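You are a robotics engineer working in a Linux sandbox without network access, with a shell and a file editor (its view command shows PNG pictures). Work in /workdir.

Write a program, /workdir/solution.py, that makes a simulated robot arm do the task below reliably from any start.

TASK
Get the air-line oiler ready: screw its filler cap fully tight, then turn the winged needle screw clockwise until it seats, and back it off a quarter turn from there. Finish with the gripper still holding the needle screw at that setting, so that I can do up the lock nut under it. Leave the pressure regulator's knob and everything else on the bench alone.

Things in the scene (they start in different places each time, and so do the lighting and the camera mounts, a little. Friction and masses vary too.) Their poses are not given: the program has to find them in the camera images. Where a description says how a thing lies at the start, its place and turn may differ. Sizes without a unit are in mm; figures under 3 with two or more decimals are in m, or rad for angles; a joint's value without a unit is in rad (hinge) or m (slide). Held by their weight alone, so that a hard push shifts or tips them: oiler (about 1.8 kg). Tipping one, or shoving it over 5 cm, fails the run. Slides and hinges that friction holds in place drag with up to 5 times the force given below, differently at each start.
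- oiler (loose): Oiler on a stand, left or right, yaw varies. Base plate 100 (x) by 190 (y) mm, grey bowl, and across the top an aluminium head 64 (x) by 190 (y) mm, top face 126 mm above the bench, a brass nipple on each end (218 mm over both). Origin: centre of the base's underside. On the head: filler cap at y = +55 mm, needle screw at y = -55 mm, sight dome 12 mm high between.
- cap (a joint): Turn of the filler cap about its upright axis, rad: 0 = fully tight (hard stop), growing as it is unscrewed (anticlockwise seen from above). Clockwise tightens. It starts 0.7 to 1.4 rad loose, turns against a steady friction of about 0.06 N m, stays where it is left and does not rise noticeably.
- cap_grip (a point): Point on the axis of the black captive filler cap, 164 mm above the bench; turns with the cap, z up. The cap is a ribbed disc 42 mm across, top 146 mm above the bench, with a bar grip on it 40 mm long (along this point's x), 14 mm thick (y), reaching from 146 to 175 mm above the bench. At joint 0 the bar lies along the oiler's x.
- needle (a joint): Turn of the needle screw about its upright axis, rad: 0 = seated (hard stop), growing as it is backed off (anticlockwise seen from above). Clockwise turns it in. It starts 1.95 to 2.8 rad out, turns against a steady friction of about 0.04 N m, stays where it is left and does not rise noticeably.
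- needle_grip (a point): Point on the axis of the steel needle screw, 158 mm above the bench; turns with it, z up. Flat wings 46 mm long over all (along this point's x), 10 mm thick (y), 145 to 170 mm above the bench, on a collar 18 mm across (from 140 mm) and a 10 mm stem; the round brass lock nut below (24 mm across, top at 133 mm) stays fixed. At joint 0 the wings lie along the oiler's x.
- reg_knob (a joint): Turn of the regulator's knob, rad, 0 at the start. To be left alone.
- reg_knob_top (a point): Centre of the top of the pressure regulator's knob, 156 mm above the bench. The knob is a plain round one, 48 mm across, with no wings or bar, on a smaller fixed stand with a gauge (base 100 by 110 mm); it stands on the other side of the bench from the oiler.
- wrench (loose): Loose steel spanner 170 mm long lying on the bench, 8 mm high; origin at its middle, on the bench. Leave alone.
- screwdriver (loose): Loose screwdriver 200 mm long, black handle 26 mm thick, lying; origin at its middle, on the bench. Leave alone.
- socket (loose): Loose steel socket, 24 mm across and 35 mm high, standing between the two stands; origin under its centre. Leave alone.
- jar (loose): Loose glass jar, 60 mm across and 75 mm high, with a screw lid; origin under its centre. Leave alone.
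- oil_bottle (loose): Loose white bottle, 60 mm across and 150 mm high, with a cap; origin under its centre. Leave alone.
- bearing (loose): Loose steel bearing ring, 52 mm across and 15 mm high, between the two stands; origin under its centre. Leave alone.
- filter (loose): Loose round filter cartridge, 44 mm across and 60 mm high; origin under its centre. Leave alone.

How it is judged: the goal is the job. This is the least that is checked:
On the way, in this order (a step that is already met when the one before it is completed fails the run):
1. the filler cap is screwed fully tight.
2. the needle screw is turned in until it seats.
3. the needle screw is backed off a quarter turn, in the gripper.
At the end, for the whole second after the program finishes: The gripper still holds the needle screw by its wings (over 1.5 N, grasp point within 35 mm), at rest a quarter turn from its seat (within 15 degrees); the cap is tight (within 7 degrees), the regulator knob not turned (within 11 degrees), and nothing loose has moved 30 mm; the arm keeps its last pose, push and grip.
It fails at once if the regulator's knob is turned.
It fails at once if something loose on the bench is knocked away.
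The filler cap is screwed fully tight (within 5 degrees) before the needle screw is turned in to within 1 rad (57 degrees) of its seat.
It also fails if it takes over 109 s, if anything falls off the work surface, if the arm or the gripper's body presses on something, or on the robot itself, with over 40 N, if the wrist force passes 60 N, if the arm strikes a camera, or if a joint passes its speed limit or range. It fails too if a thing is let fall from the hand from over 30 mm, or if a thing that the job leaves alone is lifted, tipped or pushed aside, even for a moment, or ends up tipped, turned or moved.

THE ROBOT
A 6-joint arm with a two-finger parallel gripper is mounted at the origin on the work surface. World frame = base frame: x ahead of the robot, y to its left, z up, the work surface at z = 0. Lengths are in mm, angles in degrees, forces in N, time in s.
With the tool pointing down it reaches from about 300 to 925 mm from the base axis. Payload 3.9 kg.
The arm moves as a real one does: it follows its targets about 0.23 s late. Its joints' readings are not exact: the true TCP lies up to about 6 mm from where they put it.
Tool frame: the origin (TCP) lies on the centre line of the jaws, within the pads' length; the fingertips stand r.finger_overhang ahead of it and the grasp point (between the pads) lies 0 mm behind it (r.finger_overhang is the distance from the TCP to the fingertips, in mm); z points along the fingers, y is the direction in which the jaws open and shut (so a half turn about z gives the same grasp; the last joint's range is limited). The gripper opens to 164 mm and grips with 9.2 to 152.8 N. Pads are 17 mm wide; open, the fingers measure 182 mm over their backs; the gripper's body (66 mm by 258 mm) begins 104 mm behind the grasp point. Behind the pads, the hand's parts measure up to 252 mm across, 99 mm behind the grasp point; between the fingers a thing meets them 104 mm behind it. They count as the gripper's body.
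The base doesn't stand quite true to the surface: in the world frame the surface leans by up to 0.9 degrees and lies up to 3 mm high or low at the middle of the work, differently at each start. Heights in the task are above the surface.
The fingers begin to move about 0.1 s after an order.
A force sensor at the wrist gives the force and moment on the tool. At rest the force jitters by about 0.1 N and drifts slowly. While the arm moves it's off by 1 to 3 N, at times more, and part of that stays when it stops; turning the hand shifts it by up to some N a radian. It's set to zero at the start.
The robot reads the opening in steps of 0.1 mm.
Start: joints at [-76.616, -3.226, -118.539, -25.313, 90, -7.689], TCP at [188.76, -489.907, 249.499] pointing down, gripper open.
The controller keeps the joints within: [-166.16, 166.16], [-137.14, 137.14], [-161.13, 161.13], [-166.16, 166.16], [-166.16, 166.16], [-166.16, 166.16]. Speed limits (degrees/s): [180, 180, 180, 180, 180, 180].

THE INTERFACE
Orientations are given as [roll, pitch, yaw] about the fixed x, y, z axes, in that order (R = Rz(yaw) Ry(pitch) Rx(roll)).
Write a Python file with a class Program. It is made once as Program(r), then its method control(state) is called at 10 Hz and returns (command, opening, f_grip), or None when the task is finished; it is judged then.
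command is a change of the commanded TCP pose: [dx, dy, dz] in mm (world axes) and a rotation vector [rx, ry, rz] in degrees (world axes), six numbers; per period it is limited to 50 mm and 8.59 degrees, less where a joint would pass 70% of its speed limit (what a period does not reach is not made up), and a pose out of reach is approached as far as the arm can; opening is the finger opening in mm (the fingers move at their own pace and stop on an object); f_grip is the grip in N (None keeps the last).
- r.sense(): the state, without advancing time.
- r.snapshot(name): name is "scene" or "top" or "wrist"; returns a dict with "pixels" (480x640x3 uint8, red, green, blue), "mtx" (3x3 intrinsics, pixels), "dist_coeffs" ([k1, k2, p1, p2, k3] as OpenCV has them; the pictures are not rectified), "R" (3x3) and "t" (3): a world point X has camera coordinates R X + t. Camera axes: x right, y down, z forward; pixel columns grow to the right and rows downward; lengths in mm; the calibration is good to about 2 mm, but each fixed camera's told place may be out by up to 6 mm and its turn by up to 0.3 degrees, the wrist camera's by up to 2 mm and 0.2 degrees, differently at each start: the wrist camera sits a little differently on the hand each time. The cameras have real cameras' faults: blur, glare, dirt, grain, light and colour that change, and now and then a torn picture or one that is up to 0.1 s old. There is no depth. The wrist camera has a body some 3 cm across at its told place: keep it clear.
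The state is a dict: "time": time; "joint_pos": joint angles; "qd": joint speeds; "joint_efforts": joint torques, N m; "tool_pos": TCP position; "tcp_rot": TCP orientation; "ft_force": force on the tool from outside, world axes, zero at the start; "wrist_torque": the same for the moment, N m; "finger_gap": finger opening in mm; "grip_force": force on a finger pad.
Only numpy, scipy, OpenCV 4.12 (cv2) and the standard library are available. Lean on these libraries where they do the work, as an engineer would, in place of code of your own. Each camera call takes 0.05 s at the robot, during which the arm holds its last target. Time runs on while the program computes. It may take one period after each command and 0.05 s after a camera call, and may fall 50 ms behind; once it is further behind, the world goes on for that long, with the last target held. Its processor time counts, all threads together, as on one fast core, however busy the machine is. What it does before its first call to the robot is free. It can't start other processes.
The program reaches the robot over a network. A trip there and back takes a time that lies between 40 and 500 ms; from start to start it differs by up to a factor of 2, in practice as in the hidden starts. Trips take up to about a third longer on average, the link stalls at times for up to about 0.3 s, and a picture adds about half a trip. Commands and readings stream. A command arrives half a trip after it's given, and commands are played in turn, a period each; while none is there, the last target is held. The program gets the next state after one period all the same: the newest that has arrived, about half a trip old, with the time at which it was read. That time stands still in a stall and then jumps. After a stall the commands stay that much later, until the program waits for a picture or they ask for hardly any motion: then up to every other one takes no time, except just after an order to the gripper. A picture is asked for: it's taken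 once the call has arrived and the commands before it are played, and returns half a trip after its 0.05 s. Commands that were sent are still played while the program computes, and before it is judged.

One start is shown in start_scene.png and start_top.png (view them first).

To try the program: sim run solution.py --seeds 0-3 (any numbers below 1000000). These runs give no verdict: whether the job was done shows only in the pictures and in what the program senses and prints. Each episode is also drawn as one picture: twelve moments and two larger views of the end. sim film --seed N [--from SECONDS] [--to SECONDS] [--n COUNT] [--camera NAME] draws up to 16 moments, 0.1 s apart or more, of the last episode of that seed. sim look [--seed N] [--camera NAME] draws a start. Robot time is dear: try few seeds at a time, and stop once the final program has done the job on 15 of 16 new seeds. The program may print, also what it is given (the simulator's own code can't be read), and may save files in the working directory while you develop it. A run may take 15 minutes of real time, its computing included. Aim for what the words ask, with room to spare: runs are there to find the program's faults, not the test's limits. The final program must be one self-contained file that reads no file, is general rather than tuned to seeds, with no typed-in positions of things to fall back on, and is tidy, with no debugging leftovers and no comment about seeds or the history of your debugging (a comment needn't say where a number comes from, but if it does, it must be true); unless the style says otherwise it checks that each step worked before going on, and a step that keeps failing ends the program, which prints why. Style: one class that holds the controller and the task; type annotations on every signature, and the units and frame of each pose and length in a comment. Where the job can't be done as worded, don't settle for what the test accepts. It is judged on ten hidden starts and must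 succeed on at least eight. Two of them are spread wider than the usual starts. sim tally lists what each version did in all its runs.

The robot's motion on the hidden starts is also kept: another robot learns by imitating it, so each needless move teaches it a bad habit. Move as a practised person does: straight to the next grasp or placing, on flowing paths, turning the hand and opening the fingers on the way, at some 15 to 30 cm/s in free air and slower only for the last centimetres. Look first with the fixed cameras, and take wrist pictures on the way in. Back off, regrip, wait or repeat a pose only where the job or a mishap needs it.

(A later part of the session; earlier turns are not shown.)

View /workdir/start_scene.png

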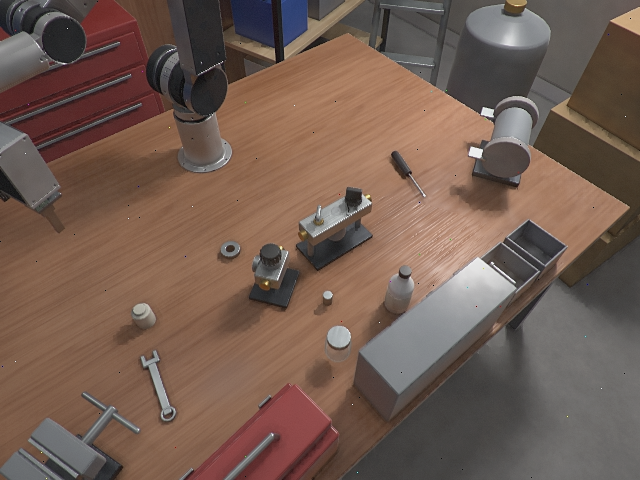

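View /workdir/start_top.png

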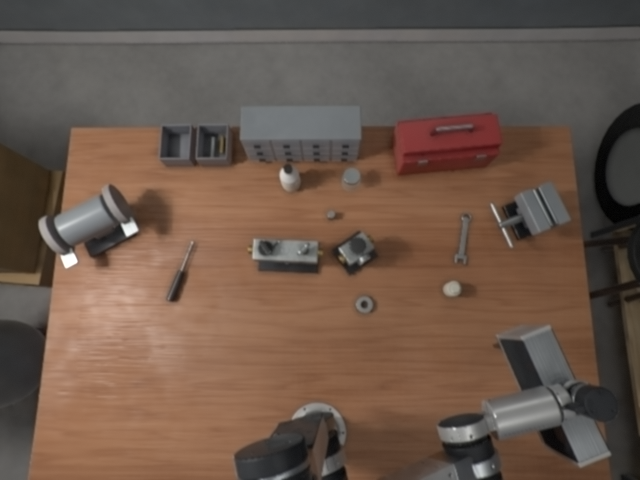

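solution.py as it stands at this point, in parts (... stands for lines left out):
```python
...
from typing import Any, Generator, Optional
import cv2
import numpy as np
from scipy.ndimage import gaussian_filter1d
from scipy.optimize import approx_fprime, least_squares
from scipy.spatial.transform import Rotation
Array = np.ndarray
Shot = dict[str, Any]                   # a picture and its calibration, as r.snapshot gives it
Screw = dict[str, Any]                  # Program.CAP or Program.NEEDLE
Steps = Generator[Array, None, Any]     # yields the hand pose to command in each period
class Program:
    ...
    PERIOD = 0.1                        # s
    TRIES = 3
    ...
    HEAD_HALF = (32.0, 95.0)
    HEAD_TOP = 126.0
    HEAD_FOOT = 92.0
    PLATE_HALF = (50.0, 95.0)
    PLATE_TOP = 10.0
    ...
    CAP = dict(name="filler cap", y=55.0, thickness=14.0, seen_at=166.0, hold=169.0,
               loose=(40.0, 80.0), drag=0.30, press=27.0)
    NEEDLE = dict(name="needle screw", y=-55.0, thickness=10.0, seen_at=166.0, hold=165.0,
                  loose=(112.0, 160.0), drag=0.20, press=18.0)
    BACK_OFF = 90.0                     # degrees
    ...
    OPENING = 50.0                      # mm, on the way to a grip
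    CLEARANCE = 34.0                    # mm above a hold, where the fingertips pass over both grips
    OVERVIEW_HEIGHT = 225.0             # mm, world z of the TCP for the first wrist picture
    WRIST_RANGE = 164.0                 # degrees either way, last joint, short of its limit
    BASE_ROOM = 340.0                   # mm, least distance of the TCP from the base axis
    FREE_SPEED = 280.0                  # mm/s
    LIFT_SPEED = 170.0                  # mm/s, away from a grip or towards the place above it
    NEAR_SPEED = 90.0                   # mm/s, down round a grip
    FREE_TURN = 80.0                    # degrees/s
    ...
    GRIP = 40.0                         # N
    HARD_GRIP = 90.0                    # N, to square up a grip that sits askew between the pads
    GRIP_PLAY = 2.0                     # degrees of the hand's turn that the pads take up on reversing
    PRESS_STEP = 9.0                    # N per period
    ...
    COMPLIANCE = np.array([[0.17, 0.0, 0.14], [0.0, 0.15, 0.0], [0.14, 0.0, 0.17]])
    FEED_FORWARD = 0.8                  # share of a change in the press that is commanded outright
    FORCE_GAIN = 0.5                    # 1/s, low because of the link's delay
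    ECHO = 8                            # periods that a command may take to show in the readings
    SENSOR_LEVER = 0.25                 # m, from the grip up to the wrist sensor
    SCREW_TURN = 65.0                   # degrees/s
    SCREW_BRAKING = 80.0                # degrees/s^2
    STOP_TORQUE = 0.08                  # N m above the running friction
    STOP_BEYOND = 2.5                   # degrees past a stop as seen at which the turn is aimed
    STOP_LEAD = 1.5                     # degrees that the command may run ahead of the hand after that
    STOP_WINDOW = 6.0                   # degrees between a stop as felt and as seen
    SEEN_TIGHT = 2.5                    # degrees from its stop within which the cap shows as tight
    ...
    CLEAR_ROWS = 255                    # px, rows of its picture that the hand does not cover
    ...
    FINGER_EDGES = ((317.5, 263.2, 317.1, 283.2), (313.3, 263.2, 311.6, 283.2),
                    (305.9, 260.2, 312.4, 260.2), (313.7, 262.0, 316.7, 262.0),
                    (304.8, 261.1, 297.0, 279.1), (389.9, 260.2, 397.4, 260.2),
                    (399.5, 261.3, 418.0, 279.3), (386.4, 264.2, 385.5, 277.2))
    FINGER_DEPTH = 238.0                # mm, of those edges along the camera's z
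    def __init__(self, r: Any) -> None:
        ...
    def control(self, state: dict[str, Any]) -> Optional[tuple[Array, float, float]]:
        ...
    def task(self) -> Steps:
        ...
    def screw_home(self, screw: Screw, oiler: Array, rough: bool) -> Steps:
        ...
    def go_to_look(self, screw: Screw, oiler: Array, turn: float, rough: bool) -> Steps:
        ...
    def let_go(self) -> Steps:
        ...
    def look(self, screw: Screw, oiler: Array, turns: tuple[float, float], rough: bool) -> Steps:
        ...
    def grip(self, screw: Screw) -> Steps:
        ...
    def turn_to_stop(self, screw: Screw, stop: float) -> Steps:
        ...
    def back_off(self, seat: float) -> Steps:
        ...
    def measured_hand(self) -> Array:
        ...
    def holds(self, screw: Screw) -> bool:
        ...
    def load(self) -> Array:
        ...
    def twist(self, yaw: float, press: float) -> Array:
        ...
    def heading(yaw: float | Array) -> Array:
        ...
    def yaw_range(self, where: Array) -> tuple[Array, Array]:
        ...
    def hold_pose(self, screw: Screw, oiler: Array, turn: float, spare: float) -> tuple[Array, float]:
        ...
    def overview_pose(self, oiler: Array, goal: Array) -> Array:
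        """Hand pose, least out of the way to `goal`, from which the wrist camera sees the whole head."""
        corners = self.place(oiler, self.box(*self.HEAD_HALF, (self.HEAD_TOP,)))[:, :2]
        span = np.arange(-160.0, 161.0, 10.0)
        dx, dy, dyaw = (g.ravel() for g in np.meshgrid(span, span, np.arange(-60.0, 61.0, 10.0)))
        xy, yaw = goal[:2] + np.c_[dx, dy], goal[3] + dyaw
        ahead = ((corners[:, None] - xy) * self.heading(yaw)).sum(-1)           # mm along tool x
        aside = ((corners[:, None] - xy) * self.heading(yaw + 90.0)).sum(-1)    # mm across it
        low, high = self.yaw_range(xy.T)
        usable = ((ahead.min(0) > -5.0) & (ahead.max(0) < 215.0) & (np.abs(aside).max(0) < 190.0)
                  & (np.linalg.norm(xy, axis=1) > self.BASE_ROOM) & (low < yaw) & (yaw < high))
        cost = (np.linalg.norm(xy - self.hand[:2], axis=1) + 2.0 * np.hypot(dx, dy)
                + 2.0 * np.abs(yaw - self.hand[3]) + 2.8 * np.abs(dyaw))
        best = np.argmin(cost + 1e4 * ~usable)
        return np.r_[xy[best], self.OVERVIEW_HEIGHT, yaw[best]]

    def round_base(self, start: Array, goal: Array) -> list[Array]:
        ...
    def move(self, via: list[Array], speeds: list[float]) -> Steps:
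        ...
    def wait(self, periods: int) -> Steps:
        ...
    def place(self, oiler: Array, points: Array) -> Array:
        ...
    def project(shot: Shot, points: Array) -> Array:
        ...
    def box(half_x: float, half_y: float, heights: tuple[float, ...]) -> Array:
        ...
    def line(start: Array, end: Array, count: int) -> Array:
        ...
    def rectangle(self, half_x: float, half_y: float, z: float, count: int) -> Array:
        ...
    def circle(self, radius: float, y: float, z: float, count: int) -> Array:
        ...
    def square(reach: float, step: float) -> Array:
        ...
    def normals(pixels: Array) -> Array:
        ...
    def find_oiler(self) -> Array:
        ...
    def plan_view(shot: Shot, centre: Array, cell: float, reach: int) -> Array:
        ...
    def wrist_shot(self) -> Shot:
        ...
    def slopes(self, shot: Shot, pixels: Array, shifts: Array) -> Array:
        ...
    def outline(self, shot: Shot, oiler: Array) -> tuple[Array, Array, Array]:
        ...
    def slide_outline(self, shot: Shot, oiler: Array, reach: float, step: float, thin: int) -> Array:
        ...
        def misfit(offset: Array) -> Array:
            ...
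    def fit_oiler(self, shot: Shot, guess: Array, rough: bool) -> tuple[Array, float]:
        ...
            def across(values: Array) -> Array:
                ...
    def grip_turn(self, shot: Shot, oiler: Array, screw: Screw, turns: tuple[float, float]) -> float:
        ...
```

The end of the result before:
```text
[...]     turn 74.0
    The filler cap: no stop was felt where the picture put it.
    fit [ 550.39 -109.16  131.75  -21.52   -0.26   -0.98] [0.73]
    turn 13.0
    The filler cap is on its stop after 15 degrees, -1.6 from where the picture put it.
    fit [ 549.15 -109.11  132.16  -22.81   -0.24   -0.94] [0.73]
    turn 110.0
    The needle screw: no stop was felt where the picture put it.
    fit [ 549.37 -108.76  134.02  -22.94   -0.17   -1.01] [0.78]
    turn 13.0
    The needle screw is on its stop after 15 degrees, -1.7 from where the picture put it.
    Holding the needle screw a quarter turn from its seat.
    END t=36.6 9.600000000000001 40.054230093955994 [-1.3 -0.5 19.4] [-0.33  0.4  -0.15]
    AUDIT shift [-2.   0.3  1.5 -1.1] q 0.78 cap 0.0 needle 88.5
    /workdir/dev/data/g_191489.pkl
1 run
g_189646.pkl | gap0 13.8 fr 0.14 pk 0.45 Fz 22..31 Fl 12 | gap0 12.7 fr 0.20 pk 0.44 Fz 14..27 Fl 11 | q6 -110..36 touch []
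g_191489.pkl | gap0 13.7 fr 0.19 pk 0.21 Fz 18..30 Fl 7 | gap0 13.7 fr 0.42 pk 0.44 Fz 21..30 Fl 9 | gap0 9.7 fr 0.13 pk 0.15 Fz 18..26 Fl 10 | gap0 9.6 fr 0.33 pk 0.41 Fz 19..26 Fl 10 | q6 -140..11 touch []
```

```bash
cd /workdir; cat solution.py; awk 'length>120{print FILENAME": "FNR}' solution.py
```

```text
"""Tighten the oiler's filler cap, seat its needle screw and back it off a quarter turn.

Lengths are in mm, angles in degrees, forces in N, moments in N m, times in s.
World frame: the robot's base, z up. Oiler frame: the centre of its base's underside, y
towards the cap. A yaw is a turn about world z, anticlockwise seen from above.
Hand pose:  [x, y, z, yaw] of the TCP in the world, fingers down, yaw that of tool x.
Oiler pose: [x, y, z, yaw, lean about x, lean about y] of its head's top centre in the world.
Edges: array (n, 2, 3 or 2) of a point and a second one a little further along an outline;
outlines run anticlockwise seen from above.
"""
from typing import Any, Generator, Optional

import cv2
import numpy as np
from scipy.ndimage import gaussian_filter1d
from scipy.optimize import approx_fprime, least_squares
from scipy.spatial.transform import Rotation

Array = np.ndarray
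Shot = dict[str, Any]                   # a picture and its calibration, as r.snapshot gives it
Screw = dict[str, Any]                  # Program.CAP or Program.NEEDLE
Steps = Generator[Array, None, Any]     # yields the hand pose to command in each period


class Program:
    """Finds the oiler in the pictures and turns its two screws, feeling for their stops."""

    PERIOD = 0.1                        # s
    TRIES = 3

    # The oiler; mm, oiler frame.
    HEAD_HALF = (32.0, 95.0)
    HEAD_TOP = 126.0
    HEAD_FOOT = 92.0
    PLATE_HALF = (50.0, 95.0)
    PLATE_TOP = 10.0
    # y: its axis; thickness: of its grip; seen_at: height at which the grip's edges are sought;
    # hold: TCP height on the grip; loose: its turn at the start, degrees; drag: its most friction,
    # N m; press: N downwards while it is turned, or the oiler would spin on the bench instead.
    CAP = dict(name="filler cap", y=55.0, thickness=14.0, seen_at=166.0, hold=169.0,
               loose=(40.0, 80.0), drag=0.30, press=27.0)
    NEEDLE = dict(name="needle screw", y=-55.0, thickness=10.0, seen_at=166.0, hold=165.0,
                  loose=(112.0, 160.0), drag=0.20, press=18.0)
    BACK_OFF = 90.0                     # degrees

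    # Moving.
    OPENING = 50.0                      # mm, on the way to a grip
    CLEARANCE = 34.0                    # mm above a hold, where the fingertips pass over both grips
    OVERVIEW_HEIGHT = 225.0             # mm, world z of the TCP for the first wrist picture
    WRIST_RANGE = 164.0                 # degrees either way, last joint, short of its limit
    BASE_ROOM = 340.0                   # mm, least distance of the TCP from the base axis
    FREE_SPEED = 280.0                  # mm/s
    LIFT_SPEED = 170.0                  # mm/s, away from a grip or towards the place above it
    NEAR_SPEED = 90.0                   # mm/s, down round a grip
    FREE_TURN = 80.0                    # degrees/s

    # Turning a screw.
    GRIP = 40.0                         # N
    HARD_GRIP = 90.0                    # N, to square up a grip that sits askew between the pads
    GRIP_PLAY = 2.0                     # degrees of the hand's turn that the pads take up on reversing
    PRESS_STEP = 9.0                    # N per period
    # The arm's give at the TCP, mm per N; axes: out from the base, round it, up.
    COMPLIANCE = np.array([[0.17, 0.0, 0.14], [0.0, 0.15, 0.0], [0.14, 0.0, 0.17]])
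    FEED_FORWARD = 0.8                  # share of a change in the press that is commanded outright
    FORCE_GAIN = 0.5                    # 1/s, low because of the link's delay
    ECHO = 8                            # periods that a command may take to show in the readings
    SENSOR_LEVER = 0.25                 # m, from the grip up to the wrist sensor
    SCREW_TURN = 65.0                   # degrees/s
    SCREW_BRAKING = 80.0                # degrees/s^2
    STOP_TORQUE = 0.08                  # N m above the running friction
    STOP_BEYOND = 2.5                   # degrees past a stop as seen at which the turn is aimed
    STOP_LEAD = 1.5                     # degrees that the command may run ahead of the hand after that
    STOP_WINDOW = 6.0                   # degrees between a stop as felt and as seen
    SEEN_TIGHT = 2.5                    # degrees from its stop within which the cap shows as tight

    # The wrist camera.
    CLEAR_ROWS = 255                    # px, rows of its picture that the hand does not cover
    # Fingertip edges at OPENING in its picture if it sits exactly as told; px, (u, v) to (u, v).
    FINGER_EDGES = ((317.5, 263.2, 317.1, 283.2), (313.3, 263.2, 311.6, 283.2),
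                    (305.9, 260.2, 312.4, 260.2), (313.7, 262.0, 316.7, 262.0),
                    (304.8, 261.1, 297.0, 279.1), (389.9, 260.2, 397.4, 260.2),
                    (399.5, 261.3, 418.0, 279.3), (386.4, 264.2, 385.5, 277.2))
    FINGER_DEPTH = 238.0                # mm, of those edges along the camera's z

    def __init__(self, r: Any) -> None:
        cv2.setNumThreads(1)
        self.r = r
        self.state: dict[str, Any] = {}
        self.hand = np.zeros(4)         # hand pose last commanded
        self.opening = self.OPENING     # mm, commanded
        self.force = self.GRIP          # N, commanded
        self.turn_rate = 0.0            # degrees/s, commanded while a screw is turned
        self.presses = [0.0]            # N, commanded downwards in each period on a screw
        self.rest_load = np.zeros(3)    # N, world: what load() reads with an empty hand
        self.rest_torque = 0.0          # N m about world z, likewise
        self.arm_offset = 0.0           # mm, of the TCP sideways from the plane of the first joint
        self.steps = self.task()

    def control(self, state: dict[str, Any]) -> Optional[tuple[Array, float, float]]:
        """Advance the task by one period."""
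        self.state = state
        try:
            pose = next(self.steps)
        except StopIteration:
            return None
        except RuntimeError as why:
            print(f"Stopped: {why}.")
            return None
        step, self.hand = pose - self.hand, pose.copy()
        return np.r_[step[:3], 0.0, 0.0, step[3]], self.opening, self.force

    # ------------------------------------------------------------------ the task

    def task(self) -> Steps:
        """The whole job."""
        self.hand = np.r_[self.state["tool_pos"], self.state["tcp_rot"][2]]
        self.arm_offset = self.hand[:2] @ self.heading(self.state["joint_pos"][0] + 90.0)
        oiler = self.find_oiler()
        oiler, _ = yield from self.screw_home(self.CAP, oiler, rough=True)
        _, seat = yield from self.screw_home(self.NEEDLE, oiler, rough=False)
        yield from self.back_off(seat)

    def screw_home(self, screw: Screw, oiler: Array, rough: bool) -> Steps:
        """Grip a screw and turn it clockwise onto its stop; returns the oiler pose and the hand's yaw there.

        `rough` says that `oiler` is in doubt, so that the whole of it must be seen first.
        """
        least, most = screw["loose"]
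        expected = (least + most) / 2.0
        for _ in range(self.TRIES):
            yield from self.go_to_look(screw, oiler, expected, rough)
            oiler, turn = yield from self.look(screw, oiler, (least, most), rough)
            rough = True
            hold, stop = self.hold_pose(screw, oiler, turn, 3.5)
            if screw is self.CAP and turn < self.SEEN_TIGHT:
                print("The picture shows the filler cap on its stop.")
                return oiler, stop
            above = hold + [0.0, 0.0, self.CLEARANCE, 0.0]
            yield from self.move([above, hold], [self.LIFT_SPEED, self.NEAR_SPEED])
            if (yield from self.grip(screw)):
                felt = yield from self.turn_to_stop(screw, stop)
                if felt is not None:
                    print(f"The {screw['name']} is on its stop after {hold[3] - felt:.0f} degrees, "
                          f"{felt - stop:+.1f} from where the picture put it.")
                    return oiler, felt
                least, expected, fault = 0.0, 0.0, "no stop was felt where the picture put it"
            else:
                fault = "the fingers did not close on its grip"
            print(f"The {screw['name']}: {fault}.")
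        clear = yield from self.let_go()
        yield from self.move([clear], [self.LIFT_SPEED])
        raise RuntimeError(f"the {screw['name']} could not be screwed home: {fault}")

    def go_to_look(self, screw: Screw, oiler: Array, turn: float, rough: bool) -> Steps:
        """Carry the hand towards a screw expected `turn` from its stop, as far as the place for a picture."""
        hold, _ = self.hold_pose(screw, oiler, turn, 12.0 if rough else 7.0)
        if rough:
            view = self.overview_pose(oiler, hold)
        else:
            view = hold + np.r_[-20.0 * self.heading(hold[3]), 45.0, 0.0]
            view[3] = np.clip(view[3], *self.yaw_range(view))
        clear = yield from self.let_go()
        early = self.FREE_TURN * (clear[2] - self.hand[2]) / self.LIFT_SPEED    # degrees turned while lifting
        clear[3] += np.clip(view[3] - clear[3], -early, early)
        path = self.round_base(clear, view)
        yield from self.move([clear, *path], [self.LIFT_SPEED] + [self.FREE_SPEED] * len(path))

    def let_go(self) -> Steps:
        """Stop pressing, so that the arm does not spring, and open the fingers.

        Returns the nearest hand pose that is clear of the grips.
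        """
        if self.opening == self.OPENING:
            return self.hand.copy()
        while self.presses[-1] > 0.0:
            yield self.twist(self.hand[3], 0.0)
        self.opening = self.OPENING
        return self.hand + [0.0, 0.0, self.CLEARANCE, 0.0]

    def look(self, screw: Screw, oiler: Array, turns: tuple[float, float], rough: bool) -> Steps:
        """Take a wrist picture; returns the oiler pose and the screw's turn from its stop."""
        yield from self.wait(3)
        for needed in np.linspace(0.5, 0.38, self.TRIES):
            shot = self.wrist_shot()
            seen, share = self.fit_oiler(shot, oiler, rough)
            if share > needed:
                break
        else:
            raise RuntimeError(f"the wrist camera cannot make out the oiler round its {screw['name']}")
        turn = self.grip_turn(shot, seen, screw, turns)
        self.state = self.r.sense()
        if np.abs(self.state["qd"]).max() < 0.6:
            self.hand = self.measured_hand()    # at rest, the reading shows where the commands have led
        return seen, turn

    def grip(self, screw: Screw) -> Steps:
        """Close the fingers and start to press down; returns whether they hold the screw's grip."""
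        self.opening, self.force = 0.0, self.GRIP
        yield from self.wait(4)
        self.rest_load = self.load()
        self.rest_torque = self.state["wrist_torque"][2]
        self.presses = [0.0] * self.ECHO
        while self.presses[-1] < screw["press"]:
            yield self.twist(self.hand[3], screw["press"])
        for _ in range(20):
            if self.holds(screw):
                if self.state["finger_gap"] > screw["thickness"] + 0.3:
                    self.force = self.HARD_GRIP
                return True
            yield self.hand
        return False

    def turn_to_stop(self, screw: Screw, stop: float) -> Steps:
        """Turn clockwise, braking towards the yaw `stop`, until the torque rises above the friction.

        Returns the hand's yaw when it did, or None if that was not near `stop`.
        """
        start = self.hand[3]
        last = max(stop - self.STOP_WINDOW - self.STOP_LEAD, self.yaw_range(self.hand)[0])
        friction = screw["drag"]        # N m: the least steady torque met while turning
        torques: list[float] = []
        for _ in range(120):
            yaw = self.measured_hand()[3]
            torque = self.state["wrist_torque"][2] - self.rest_torque
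            if yaw < stop + self.STOP_WINDOW and torque > friction + self.STOP_TORQUE:
                return yaw
            jammed = torque > 2.5 * screw["drag"]
            if jammed or yaw < max(stop - self.STOP_WINDOW, last + 0.3) or not self.holds(screw):
                break
            if yaw < start - self.STOP_WINDOW:
                torques.append(torque)
                if len(torques) >= 5:
                    friction = min(friction, np.median(torques[-5:]))
            yield self.twist(max(min(stop - self.STOP_BEYOND, yaw - self.STOP_LEAD), last), screw["press"])
        return None

    def back_off(self, seat: float) -> Steps:
        """Turn the needle screw out from the yaw `seat` and come to rest, still holding it."""
        goal = seat + self.BACK_OFF + self.GRIP_PLAY
        self.turn_rate = 0.0
        for _ in range(80):
            if not self.holds(self.NEEDLE):
                raise RuntimeError("the needle screw slipped from the fingers")
            if abs(goal - self.measured_hand()[3]) < 0.5:
                print("Holding the needle screw a quarter turn from its seat.")
                return
            yield self.twist(goal, self.NEEDLE["press"])
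        raise RuntimeError("the needle screw did not reach its setting")

    # ------------------------------------------------------------------ feeling

    def measured_hand(self) -> Array:
        """Hand pose as last read, its yaw unwrapped to lie near the commanded one."""
        lag = (self.state["tcp_rot"][2] - self.hand[3] + 180.0) % 360.0 - 180.0
        return np.r_[self.state["tool_pos"], self.hand[3] + lag]

    def holds(self, screw: Screw) -> bool:
        """Whether the fingers are pressing on something as thick as the screw's grip."""
        extra = self.state["finger_gap"] - screw["thickness"]
        return self.state["grip_force"] > self.GRIP / 5.0 and -2.0 < extra < 6.0

    def load(self) -> Array:
        """Force on the fingertips, world frame; sideways from the moments, which read steadier."""
        moment = self.state["wrist_torque"]
        return np.array([-moment[1] / self.SENSOR_LEVER, moment[0] / self.SENSOR_LEVER, self.state["ft_force"][2]])

    def twist(self, yaw: float, press: float) -> Array:
        """Next hand pose of a turn towards `yaw`, pressing down with `press` and giving way sideways."""
        left = yaw - self.hand[3]
        rate = min(self.SCREW_TURN, abs(self.turn_rate) + 2.0 * self.SCREW_BRAKING * self.PERIOD,
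                   np.sqrt(2.0 * self.SCREW_BRAKING * abs(left)), abs(left) / self.PERIOD)
        self.turn_rate = np.sign(left) * rate
        more = np.clip(press - self.presses[-1], -self.PRESS_STEP, self.PRESS_STEP)
        self.presses.append(self.presses[-1] + more)
        excess = self.load() - self.rest_load - [0.0, 0.0, self.presses[-self.ECHO]]
        relief = self.FORCE_GAIN * self.PERIOD * excess - [0.0, 0.0, self.FEED_FORWARD * more]
        axes = Rotation.from_euler("z", np.arctan2(self.hand[1], self.hand[0])).as_matrix()
        return self.hand + np.r_[axes @ self.COMPLIANCE @ axes.T @ relief, self.PERIOD * self.turn_rate]
< truncated lines 279-322 >
...OVERVIEW_HEIGHT, yaw[best]]

    def round_base(self, start: Array, goal: Array) -> list[Array]:
        """Hand poses on the way from `start` to `goal`: a line, bowed outwards if it passes near the base."""
        share = np.linspace(0.0, 1.0, 13)[1:, None]
        path = start + share * (goal - start)
        radii = np.linalg.norm(path[:, :2], axis=1)
        near = np.argmin(radii[:-1])
        bow = 4.0 * share * (1.0 - share)
        push = max(self.BASE_ROOM - radii[near], 0.0) / bow[near]
        path[:, :2] += bow * push * path[near, :2] / radii[near]
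        return list(path)

    def move(self, via: list[Array], speeds: list[float]) -> Steps:
        """Run through hand poses at the legs' speeds (mm/s), with rounded corners and soft ends."""
        poses = np.array([self.hand, *via])
        legs = np.diff(poses, axis=0)
        spans = np.maximum(np.linalg.norm(legs[:, :3], axis=1) / speeds, np.abs(legs[:, 3]) / self.FREE_TURN)
        times = np.r_[0.0, np.cumsum(spans)]
        blend = 3                       # periods either side of a corner
        ticks = self.PERIOD * np.arange(1 - blend, np.ceil(times[-1] / self.PERIOD) + blend + 1)
        path = np.column_stack([np.interp(ticks, times, axis) for axis in poses.T])
        yield from gaussian_filter1d(path, 1.3, axis=0, mode="nearest", radius=blend)

    def wait(self, periods: int) -> Steps:
        """Hold the hand pose."""
        for _ in range(periods):
            yield self.hand

    # ------------------------------------------------------------------ geometry

    def place(self, oiler: Array, points: Array) -> Array:
        """Points (..., 3) from the oiler frame into the world."""
        turn = (Rotation.from_rotvec([oiler[4], oiler[5], 0.0], degrees=True)
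                * Rotation.from_euler("z", oiler[3], degrees=True))
        return (points - [0.0, 0.0, self.HEAD_TOP]) @ turn.as_matrix().T + oiler[:3]

    @staticmethod
    def project(shot: Shot, points: Array) -> Array:
        """Pixels (..., 2) of world points (..., 3)."""
        pixels, _ = cv2.projectPoints(points.reshape(-1, 3), cv2.Rodrigues(shot["R"])[0], shot["t"],
                                      shot["mtx"], shot["dist_coeffs"])
        return pixels.reshape(*points.shape[:-1], 2)

    @staticmethod
    def box(half_x: float, half_y: float, heights: tuple[float, ...]) -> Array:
        """Corners of a rectangle about the z axis at each height, anticlockwise; oiler frame."""
        return np.array([[sx * half_x, sy * half_y, z] for z in heights
                         for sx, sy in ((1, -1), (1, 1), (-1, 1), (-1, -1))])

    @staticmethod
    def line(start: Array, end: Array, count: int) -> Array:
        """Edges along a straight line, its ends left out; in the frame and units of its ends."""
        points = np.linspace(start, end, count + 2)[1:-1]
        return np.stack([points, points + 0.01 * (end - start)], axis=1)

    def rectangle(self, half_x: float, half_y: float, z: float, count: int) -> Array:
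        """Edges of a level rectangle, `count` on each side; oiler frame."""
        corners = self.box(half_x, half_y, (z,))
        return np.concatenate([self.line(a, b, count) for a, b in zip(corners, np.roll(corners, -1, axis=0))])

    def circle(self, radius: float, y: float, z: float, count: int) -> Array:
        """Edges of a level circle about (0, y); oiler frame."""
        xy = radius * self.heading(np.linspace(0.0, 360.0, count, endpoint=False)[:, None] + [0.0, 0.5])
        return np.dstack([xy[..., 0], xy[..., 1] + y, np.full((count, 2), z)])

    @staticmethod
    def square(reach: float, step: float) -> Array:
        """A square grid of shifts (n, 2) about zero, px."""
        span = np.arange(-reach, reach + step / 2.0, step)
        return np.stack(np.meshgrid(span, span), axis=-1).reshape(-1, 2)

    @staticmethod
    def normals(pixels: Array) -> Array:
        """Outward unit normals, in the picture, of projected edges."""
        along = pixels[:, 1] - pixels[:, 0]
        return np.c_[-along[:, 1], along[:, 0]] / np.linalg.norm(along, axis=1, keepdims=True)

    # ------------------------------------------------------------------ fixed cameras

    def find_oiler(self) -> Array:
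        """Rough oiler pose: where a template of its head best matches both fixed cameras' pictures."""
        cell, reach = 5.0, 110                          # mm per cell; cells either side of the centre
        centre = np.array([550.0, 0.0, self.HEAD_TOP])  # mm, world: middle of the area searched
        x, y = np.meshgrid(cell * np.arange(-10, 11), cell * np.arange(-23, 24))    # mm, oiler frame
        head = (np.abs(x) <= self.HEAD_HALF[0]) & (np.abs(y) <= self.HEAD_HALF[1])
        for needed in np.linspace(0.6, 0.48, self.TRIES):
            shots = [self.r.snapshot(name) for name in ("top", "scene")]
            plans = [self.plan_view(shot, centre, cell, reach) for shot in shots]
            best, oiler = -1.0, np.zeros(6)
            for yaw in np.arange(-180.0, 180.0, 7.5):
                warp = cv2.getRotationMatrix2D((reach, reach), yaw, 1.0)
                score = 0.0
                for shot, plan in zip(shots, plans):
                    blue, grey = cv2.split(cv2.warpAffine(plan, warp, plan.shape[:2], borderMode=cv2.BORDER_REFLECT))
                    sight = centre + shot["R"].T @ shot["t"]
                    parallax = warp[:, :2] @ sight[:2] * 25.0 / -sight[2]   # the cap stands above the head
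                    cap = np.hypot(x - parallax[0], y - parallax[1] - self.CAP["y"]) < 22.0
                    for image, shape, weight in ((blue, head & ~cap, 0.3), (grey, head, 0.2)):
                        template = cv2.GaussianBlur(shape.astype(np.float32), (0, 0), 0.7)
                        score = score + weight * cv2.matchTemplate(image, template, cv2.TM_CCOEFF_NORMED)
                _, peak, _, corner = cv2.minMaxLoc(score)
                if peak > best:
                    offset = cell * np.subtract(corner, reach) - [x[0, 0], y[0, 0]]
                    best, oiler = peak, np.r_[centre[:2] + offset @ warp[:, :2], self.HEAD_TOP, yaw, 0.0, 0.0]
            if best > needed:
                return oiler
        raise RuntimeError("the fixed cameras do not show the oiler")

    @staticmethod
    def plan_view(shot: Shot, centre: Array, cell: float, reach: int) -> Array:
        """A picture laid onto the level square of cells round a world point (columns along x, rows
        along y), as two channels that tell metal from wood: blue, and blue against red."""
        corner = centre - [cell * reach, cell * reach, 0.0]
        to_camera = np.c_[cell * shot["R"][:, :2], shot["R"] @ corner + shot["t"]]
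        maps = cv2.initUndistortRectifyMap(shot["mtx"], shot["dist_coeffs"], np.linalg.inv(to_camera), np.eye(3),
                                           (2 * reach + 1, 2 * reach + 1), cv2.CV_32FC1)
        view = cv2.remap(cv2.medianBlur(shot["pixels"], 3), *maps, cv2.INTER_LINEAR, borderMode=cv2.BORDER_REFLECT)
        view = np.log(view.astype(np.float32) + 20.0)
        return np.dstack([view[..., 2], view[..., 2] - view[..., 0]])

    # ------------------------------------------------------------------ wrist camera

    def wrist_shot(self) -> Shot:
        """A wrist picture with its gradients, and the camera's place corrected by where it sees the fingertips."""
        shot = dict(self.r.snapshot("wrist"))
        smooth = cv2.GaussianBlur(shot["pixels"].astype(np.float32), (0, 0), 0.7)
        shot["gradient"] = [cv2.Sobel(smooth, -1, du, dv, scale=0.125) for du, dv in ((1, 0), (0, 1))]
        ends = np.reshape(self.FINGER_EDGES, (-1, 2, 2))
        edges = np.concatenate([self.line(a, b, 12) for a, b in ends])
        shift = np.zeros(2)             # px
        for reach, step in ((6.5, 0.5), (0.6, 0.1)):
            shifts = shift + self.square(reach, step)
            slopes = self.slopes(shot, edges, shifts).reshape(len(ends), 12, -1, 3).mean(axis=1)
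            shift = shifts[np.argmax(np.sqrt(np.linalg.norm(slopes, axis=-1)).sum(axis=0))]
        shot["t"] = shot["t"] + np.r_[shift * self.FINGER_DEPTH / np.diag(shot["mtx"])[:2], 0.0]
        return shot

    def slopes(self, shot: Shot, pixels: Array, shifts: Array) -> Array:
        """Colour gradient (edge, shift, channel) outwards across projected edges moved by `shifts` (px)."""
        where = (pixels[:, :1] + shifts).astype(np.float32)
        du, dv = (cv2.remap(gradient, where, None, cv2.INTER_LINEAR) for gradient in shot["gradient"])
        normals = self.normals(pixels).astype(np.float32)
        return du * normals[:, 0, None, None] + dv * normals[:, 1, None, None]

    def outline(self, shot: Shot, oiler: Array) -> tuple[Array, Array, Array]:
        """The oiler's edges in view (oiler frame), the change in red, green and blue expected
        outwards across each, and which of them belong to the head's top face."""
        # For each part: its edges, their colour change, and the shift in height (mm) of the edge that
        # shows where the part's side faces the camera and where it faces away (None: none shows).
        parts = ((self.rectangle(*self.HEAD_HALF, self.HEAD_TOP, 30), (-0.1, -0.2, -0.7), -1.0, -2.0),
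                 (self.rectangle(*self.HEAD_HALF, self.HEAD_FOOT, 20), (-0.5, -0.2, 0.0), 0.0, None),
                 (self.rectangle(*self.PLATE_HALF, self.PLATE_TOP, 30), (1.0, 0.3, -0.4), -self.PLATE_TOP, 0.0),
                 (self.circle(21.0, self.CAP["y"], 145.0, 90), (0.3, 0.3, 0.4), -8.0, 0.0),
                 (self.circle(12.0, self.NEEDLE["y"], 132.0, 90), (-0.8, 0.0, 0.9), -4.0, 0.0))
        head = np.r_[self.box(34.0, 97.0, (self.HEAD_FOOT, self.HEAD_TOP)), self.box(15.0, 112.0, (100.0, 115.0))]
        behind_head = cv2.convexHull(self.project(shot, self.place(oiler, head)).astype(np.float32))
        eye = -shot["R"].T @ shot["t"]
        kept, colours, numbers = [], [], []
        for number, (edges, colour, near_shift, far_shift) in enumerate(parts):
            world = self.place(oiler, edges)
            facing = np.cross(eye - world[:, 0], world[:, 1] - world[:, 0])[:, 2] > 0.0
            edges[..., 2] += np.where(facing, near_shift, far_shift or 0.0)[:, None]
            pixels = self.project(shot, self.place(oiler, edges[:, 0]))
            seen = (pixels[:, 1] < self.CLEAR_ROWS) & (facing | (far_shift is not None))
            if edges[..., 2].max() <= self.PLATE_TOP:
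                seen &= [cv2.pointPolygonTest(behind_head, pixel, False) < 0 for pixel in pixels]
            kept.append(edges[seen])
            colours += [colour] * seen.sum()
            numbers += [number] * seen.sum()
        return np.concatenate(kept), np.array(colours, np.float32), np.array(numbers) == 0

    def slide_outline(self, shot: Shot, oiler: Array, reach: float, step: float, thin: int) -> Array:
        """The oiler pose shifted by up to `reach` px and turned by up to half as many degrees,
        in steps of `step` of either, so that every `thin`th edge lies best on a wrist picture."""
        edges, colours, _ = (values[::thin] for values in self.outline(shot, oiler))
        shifts, best = self.square(reach, step), -np.inf
        for dyaw in np.arange(-reach / 2.0, reach / 2.0 + 0.01, step):
            trial = oiler + [0.0, 0.0, 0.0, dyaw, 0.0, 0.0]
            pixels = self.project(shot, self.place(trial, edges))
            score = np.tanh((self.slopes(shot, pixels, shifts) @ colours[..., None])[..., 0] / 8.0).mean(axis=0)
            if score.max() > best:
                best, turned, targets = score.max(), trial, pixels[:, 0] + shifts[np.argmax(score)]
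        points = self.place(turned, edges[:, 0])

        def misfit(offset: Array) -> Array:
            return (self.project(shot, points + np.r_[offset, 0.0]) - targets).ravel()

        turned[:2] += least_squares(misfit, np.zeros(2)).x
        return turned

    def fit_oiler(self, shot: Shot, guess: Array, rough: bool) -> tuple[Array, float]:
        """Oiler pose that fits a wrist picture, and the share of its outline that was found.

        The head's rounded edge shows further in or out with the light, so its inset (mm) is fitted
        too. Unless `guess` is rough, its height and lean are mostly kept.
        """
        oiler = self.slide_outline(shot, guess, 24.0, 2.0, 4)
        oiler = self.slide_outline(shot, oiler, 4.5, 0.75, 1)
        fit, prior = np.r_[oiler, 1.2], np.r_[guess, 1.2]
        height_doubt, lean_doubt = (5.0, 0.5) if rough else (1.0, 0.25)
        doubt = np.array([30.0, 30.0, height_doubt, 10.0, lean_doubt, lean_doubt, 0.7])
        for reach in (6.0, 5.0, 4.0, 3.0, 2.5, 2.0, 1.5):   # px
            edges, colours, on_head = self.outline(shot, fit)
            inward = np.cross([0.0, 0.0, 1.0], edges[:, 1] - edges[:, 0])
            inward *= (on_head / np.linalg.norm(inward, axis=1))[:, None]
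            pixels = self.project(shot, self.place(fit, edges + fit[6] * inward[:, None]))
            normals = self.normals(pixels)

            def across(values: Array) -> Array:
                return (self.project(shot, self.place(values, edges[:, 0] + values[6] * inward)) * normals).sum(axis=1)

            steps = np.arange(-reach, reach + 0.01, 0.25)
            slopes = (self.slopes(shot, pixels, steps[:, None] * normals[:, None]) @ colours[..., None])[..., 0]
            peaks = slopes.argmax(axis=1)
            found = (peaks > 0) * (peaks < len(steps) - 1) * np.clip(slopes.max(axis=1) / 8.0, 0.0, 1.0)
            weights = 0.5 * found / np.hypot(1.0, 2.0 * steps[peaks] / reach)
            jacobian = approx_fprime(fit, across, 0.01)
            fit = fit + np.linalg.lstsq(np.r_[weights[:, None] * jacobian, np.diag(1.0 / doubt)],
                                        np.r_[weights * steps[peaks], (prior - fit) / doubt])[0]
        return fit[:6], float(found.mean())

    def grip_turn(self, shot: Shot, oiler: Array, screw: Screw, turns: tuple[float, float]) -> float:
        """Turn of a screw from its stop: the direction, within `turns`, of the straight edges over its axis."""
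        half = screw["thickness"] / 2.0 + 3.0
        middle = self.line(np.array([-16.0, 0.0, screw["seen_at"]]), np.array([16.0, 0.0, screw["seen_at"]]), 16)
        lines = np.concatenate([middle + [0.0, y, 0.0] for y in np.arange(-half, half + 0.1, 0.75)])
        trials = np.arange(turns[0] - 8.0, turns[1] + 8.0, 1.5)
        scores = []
        for turn in trials:
            edges = lines @ Rotation.from_euler("z", turn, degrees=True).as_matrix().T + [0.0, screw["y"], 0.0]
            pixels = self.project(shot, self.place(oiler, edges))
            slopes = np.tanh(self.slopes(shot, pixels, np.zeros((1, 2))).mean(axis=-1) / 5.0)
            scores.append(np.square(slopes.reshape(-1, 16).mean(axis=1)).mean())
        return max(float(trials[np.argmax(gaussian_filter1d(scores, 1.0))]), 0.0)
```

```bash
cd /workdir; python3 - <<'E'
s=open('solution.py').read()
def rep(a,b):
    global s
    assert s.count(a)==1,a
    s=s.replace(a,b)
rep("""        friction = screw["drag"]        # N m: the least steady torque met while turning
""","""        friction = screw["drag"] + self.TORQUE_DRIFT    # N m; falls to the least steady torque met
""")
rep("    STOP_TORQUE =","    TORQUE_DRIFT = 0.04                 # N m by which the sensor may drift during a turn\n    STOP_TORQUE =")
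rep("turns[0] - 8.0, turns[1] + 8.0","turns[0] - 14.0, turns[1] + 14.0")
rep("""the direction, within `turns`, of the straight edges over its axis.\"\"\"
        half = screw["thickness"] / 2.0 + 3.0
""","""the direction, near the range `turns`, of its grip's edges.\"\"\"
        half = screw["thickness"] / 2.0 + 3.0   # mm, screw's frame: half width of the band of lines tried
""")
rep("""self.heading(hold[3]), 45.0, 0.0]
""","""self.heading(hold[3]), 45.0, 0.0]    # mm back along tool x, and up
""")
rep("        fit, prior = np.r_[oiler, 1.2], np.r_[guess, 1.2]\n        height_doubt, lean_doubt = (5.0, 0.5) if rough else (1.0, 0.25)\n","        fit, prior = np.r_[oiler, 1.2], np.r_[guess, 1.2]   # oiler pose, then the inset\n        height_doubt, lean_doubt = (5.0, 0.5) if rough else (1.0, 0.25)     # mm, degrees\n")
rep("        head = np.r_[self.box(34.0","        # Corners round the head and its nipples, which hide part of the plate; mm, oiler frame.\n        head = np.r_[self.box(34.0")
rep("        eye = -shot[\"R\"].T @ shot[\"t\"]\n","        eye = -shot[\"R\"].T @ shot[\"t\"]  # mm, world\n")
rep("        span = np.arange(-160.0, 161.0, 10.0)\n","        span = np.arange(-160.0, 161.0, 10.0)   # mm from `goal` along world x and y\n")
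open('solution.py','w').write(s)
E
awk 'length>120{print FILENAME": "FNR}' solution.py; sim run solution.py --seeds 100-107 | tee dev/final1.log | grep -v printed:
```

```text
seed 100: ran (22.92 s, 0.6 s of it while the program computed)
  peaks (forces smoothed over 0.04 s; joint_speed as a share of its limit): {'wrist_N': 27.09, 'joint_speed': 0.48}
    The filler cap is on its stop after 48 degrees, -1.2 from where the picture put it.
    The needle screw is on its stop after 161 degrees, -1.6 from where the picture put it.
    Holding the needle screw a quarter turn from its seat.
seed 101: ran (21.62 s, 0.42 s of it while the program computed)
  peaks (forces smoothed over 0.04 s; joint_speed as a share of its limit): {'wrist_N': 33.04, 'joint_speed': 0.49}
    The filler cap is on its stop after 50 degrees, -1.5 from where the picture put it.
    The needle screw is on its stop after 146 degrees, -3.3 from where the picture put it.
    Holding the needle screw a quarter turn from its seat.
seed 102: ran (22.22 s, 0.62 s of it while the program computed)
  peaks (forces smoothed over 0.04 s; joint_speed as a share of its limit): {'wrist_N': 35.39, 'joint_speed': 0.49}
    The filler cap is on its stop after 50 degrees, -1.7 from where the picture put it.
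    The needle screw is on its stop after 118 degrees, -1.7 from where the picture put it.
    Holding the needle screw a quarter turn from its seat.
seed 103: ran (22.34 s, 0.4 s of it while the program computed)
  peaks (forces smoothed over 0.04 s; joint_speed as a share of its limit): {'wrist_N': 28.83, 'joint_speed': 0.47}
    The filler cap is on its stop after 58 degrees, -0.7 from where the picture put it.
    The needle screw is on its stop after 135 degrees, -1.3 from where the picture put it.
    Holding the needle screw a quarter turn from its seat.
seed 104: ran (23.73 s, 0.46 s of it while the program computed)
  peaks (forces smoothed over 0.04 s; joint_speed as a share of its limit): {'wrist_N': 28.77, 'joint_speed': 0.48}
    The filler cap is on its stop after 75 degrees, -1.2 from where the picture put it.
    The needle screw is on its stop after 116 degrees, -1.7 from where the picture put it.
    Holding the needle screw a quarter turn from its seat.
seed 105: ran (22.93 s, 0.47 s of it while the program computed)
  peaks (forces smoothed over 0.04 s; joint_speed as a share of its limit): {'wrist_N': 30.45, 'joint_speed': 0.49}
    The filler cap is on its stop after 53 degrees, -1.5 from where the picture put it.
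    The needle screw is on its stop after 139 degrees, -3.0 from where the picture put it.
    Holding the needle screw a quarter turn from its seat.
seed 106: ran (22.68 s, 0.53 s of it while the program computed)
  peaks (forces smoothed over 0.04 s; joint_speed as a share of its limit): {'wrist_N': 33.01, 'joint_speed': 0.41}
    The filler cap is on its stop after 61 degrees, -1.9 from where the picture put it.
    The needle screw is on its stop after 144 degrees, -0.6 from where the picture put it.
    Holding the needle screw a quarter turn from its seat.
seed 107: ran (23.19 s, 0.48 s of it while the program computed)
  peaks (forces smoothed over 0.04 s; joint_speed as a share of its limit): {'wrist_N': 32.31, 'joint_speed': 0.49}
    The filler cap is on its stop after 73 degrees, -1.8 from where the picture put it.
    The needle screw is on its stop after 122 degrees, -2.0 from where the picture put it.
    Holding the needle screw a quarter turn from its seat.
seed 100 drawn, picture: /workdir/pics/film_59_100.png
seed 101 drawn, picture: /workdir/pics/film_59_101.png
seed 102 drawn, picture: /workdir/pics/film_59_102.png
seed 103 drawn, picture: /workdir/pics/film_59_103.png
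seed 104 drawn, picture: /workdir/pics/film_59_104.png
seed 105 drawn, picture: /workdir/pics/film_59_105.png
seed 106 drawn, picture: /workdir/pics/film_59_106.png
seed 107 drawn, picture: /workdir/pics/film_59_107.png
8 run
```

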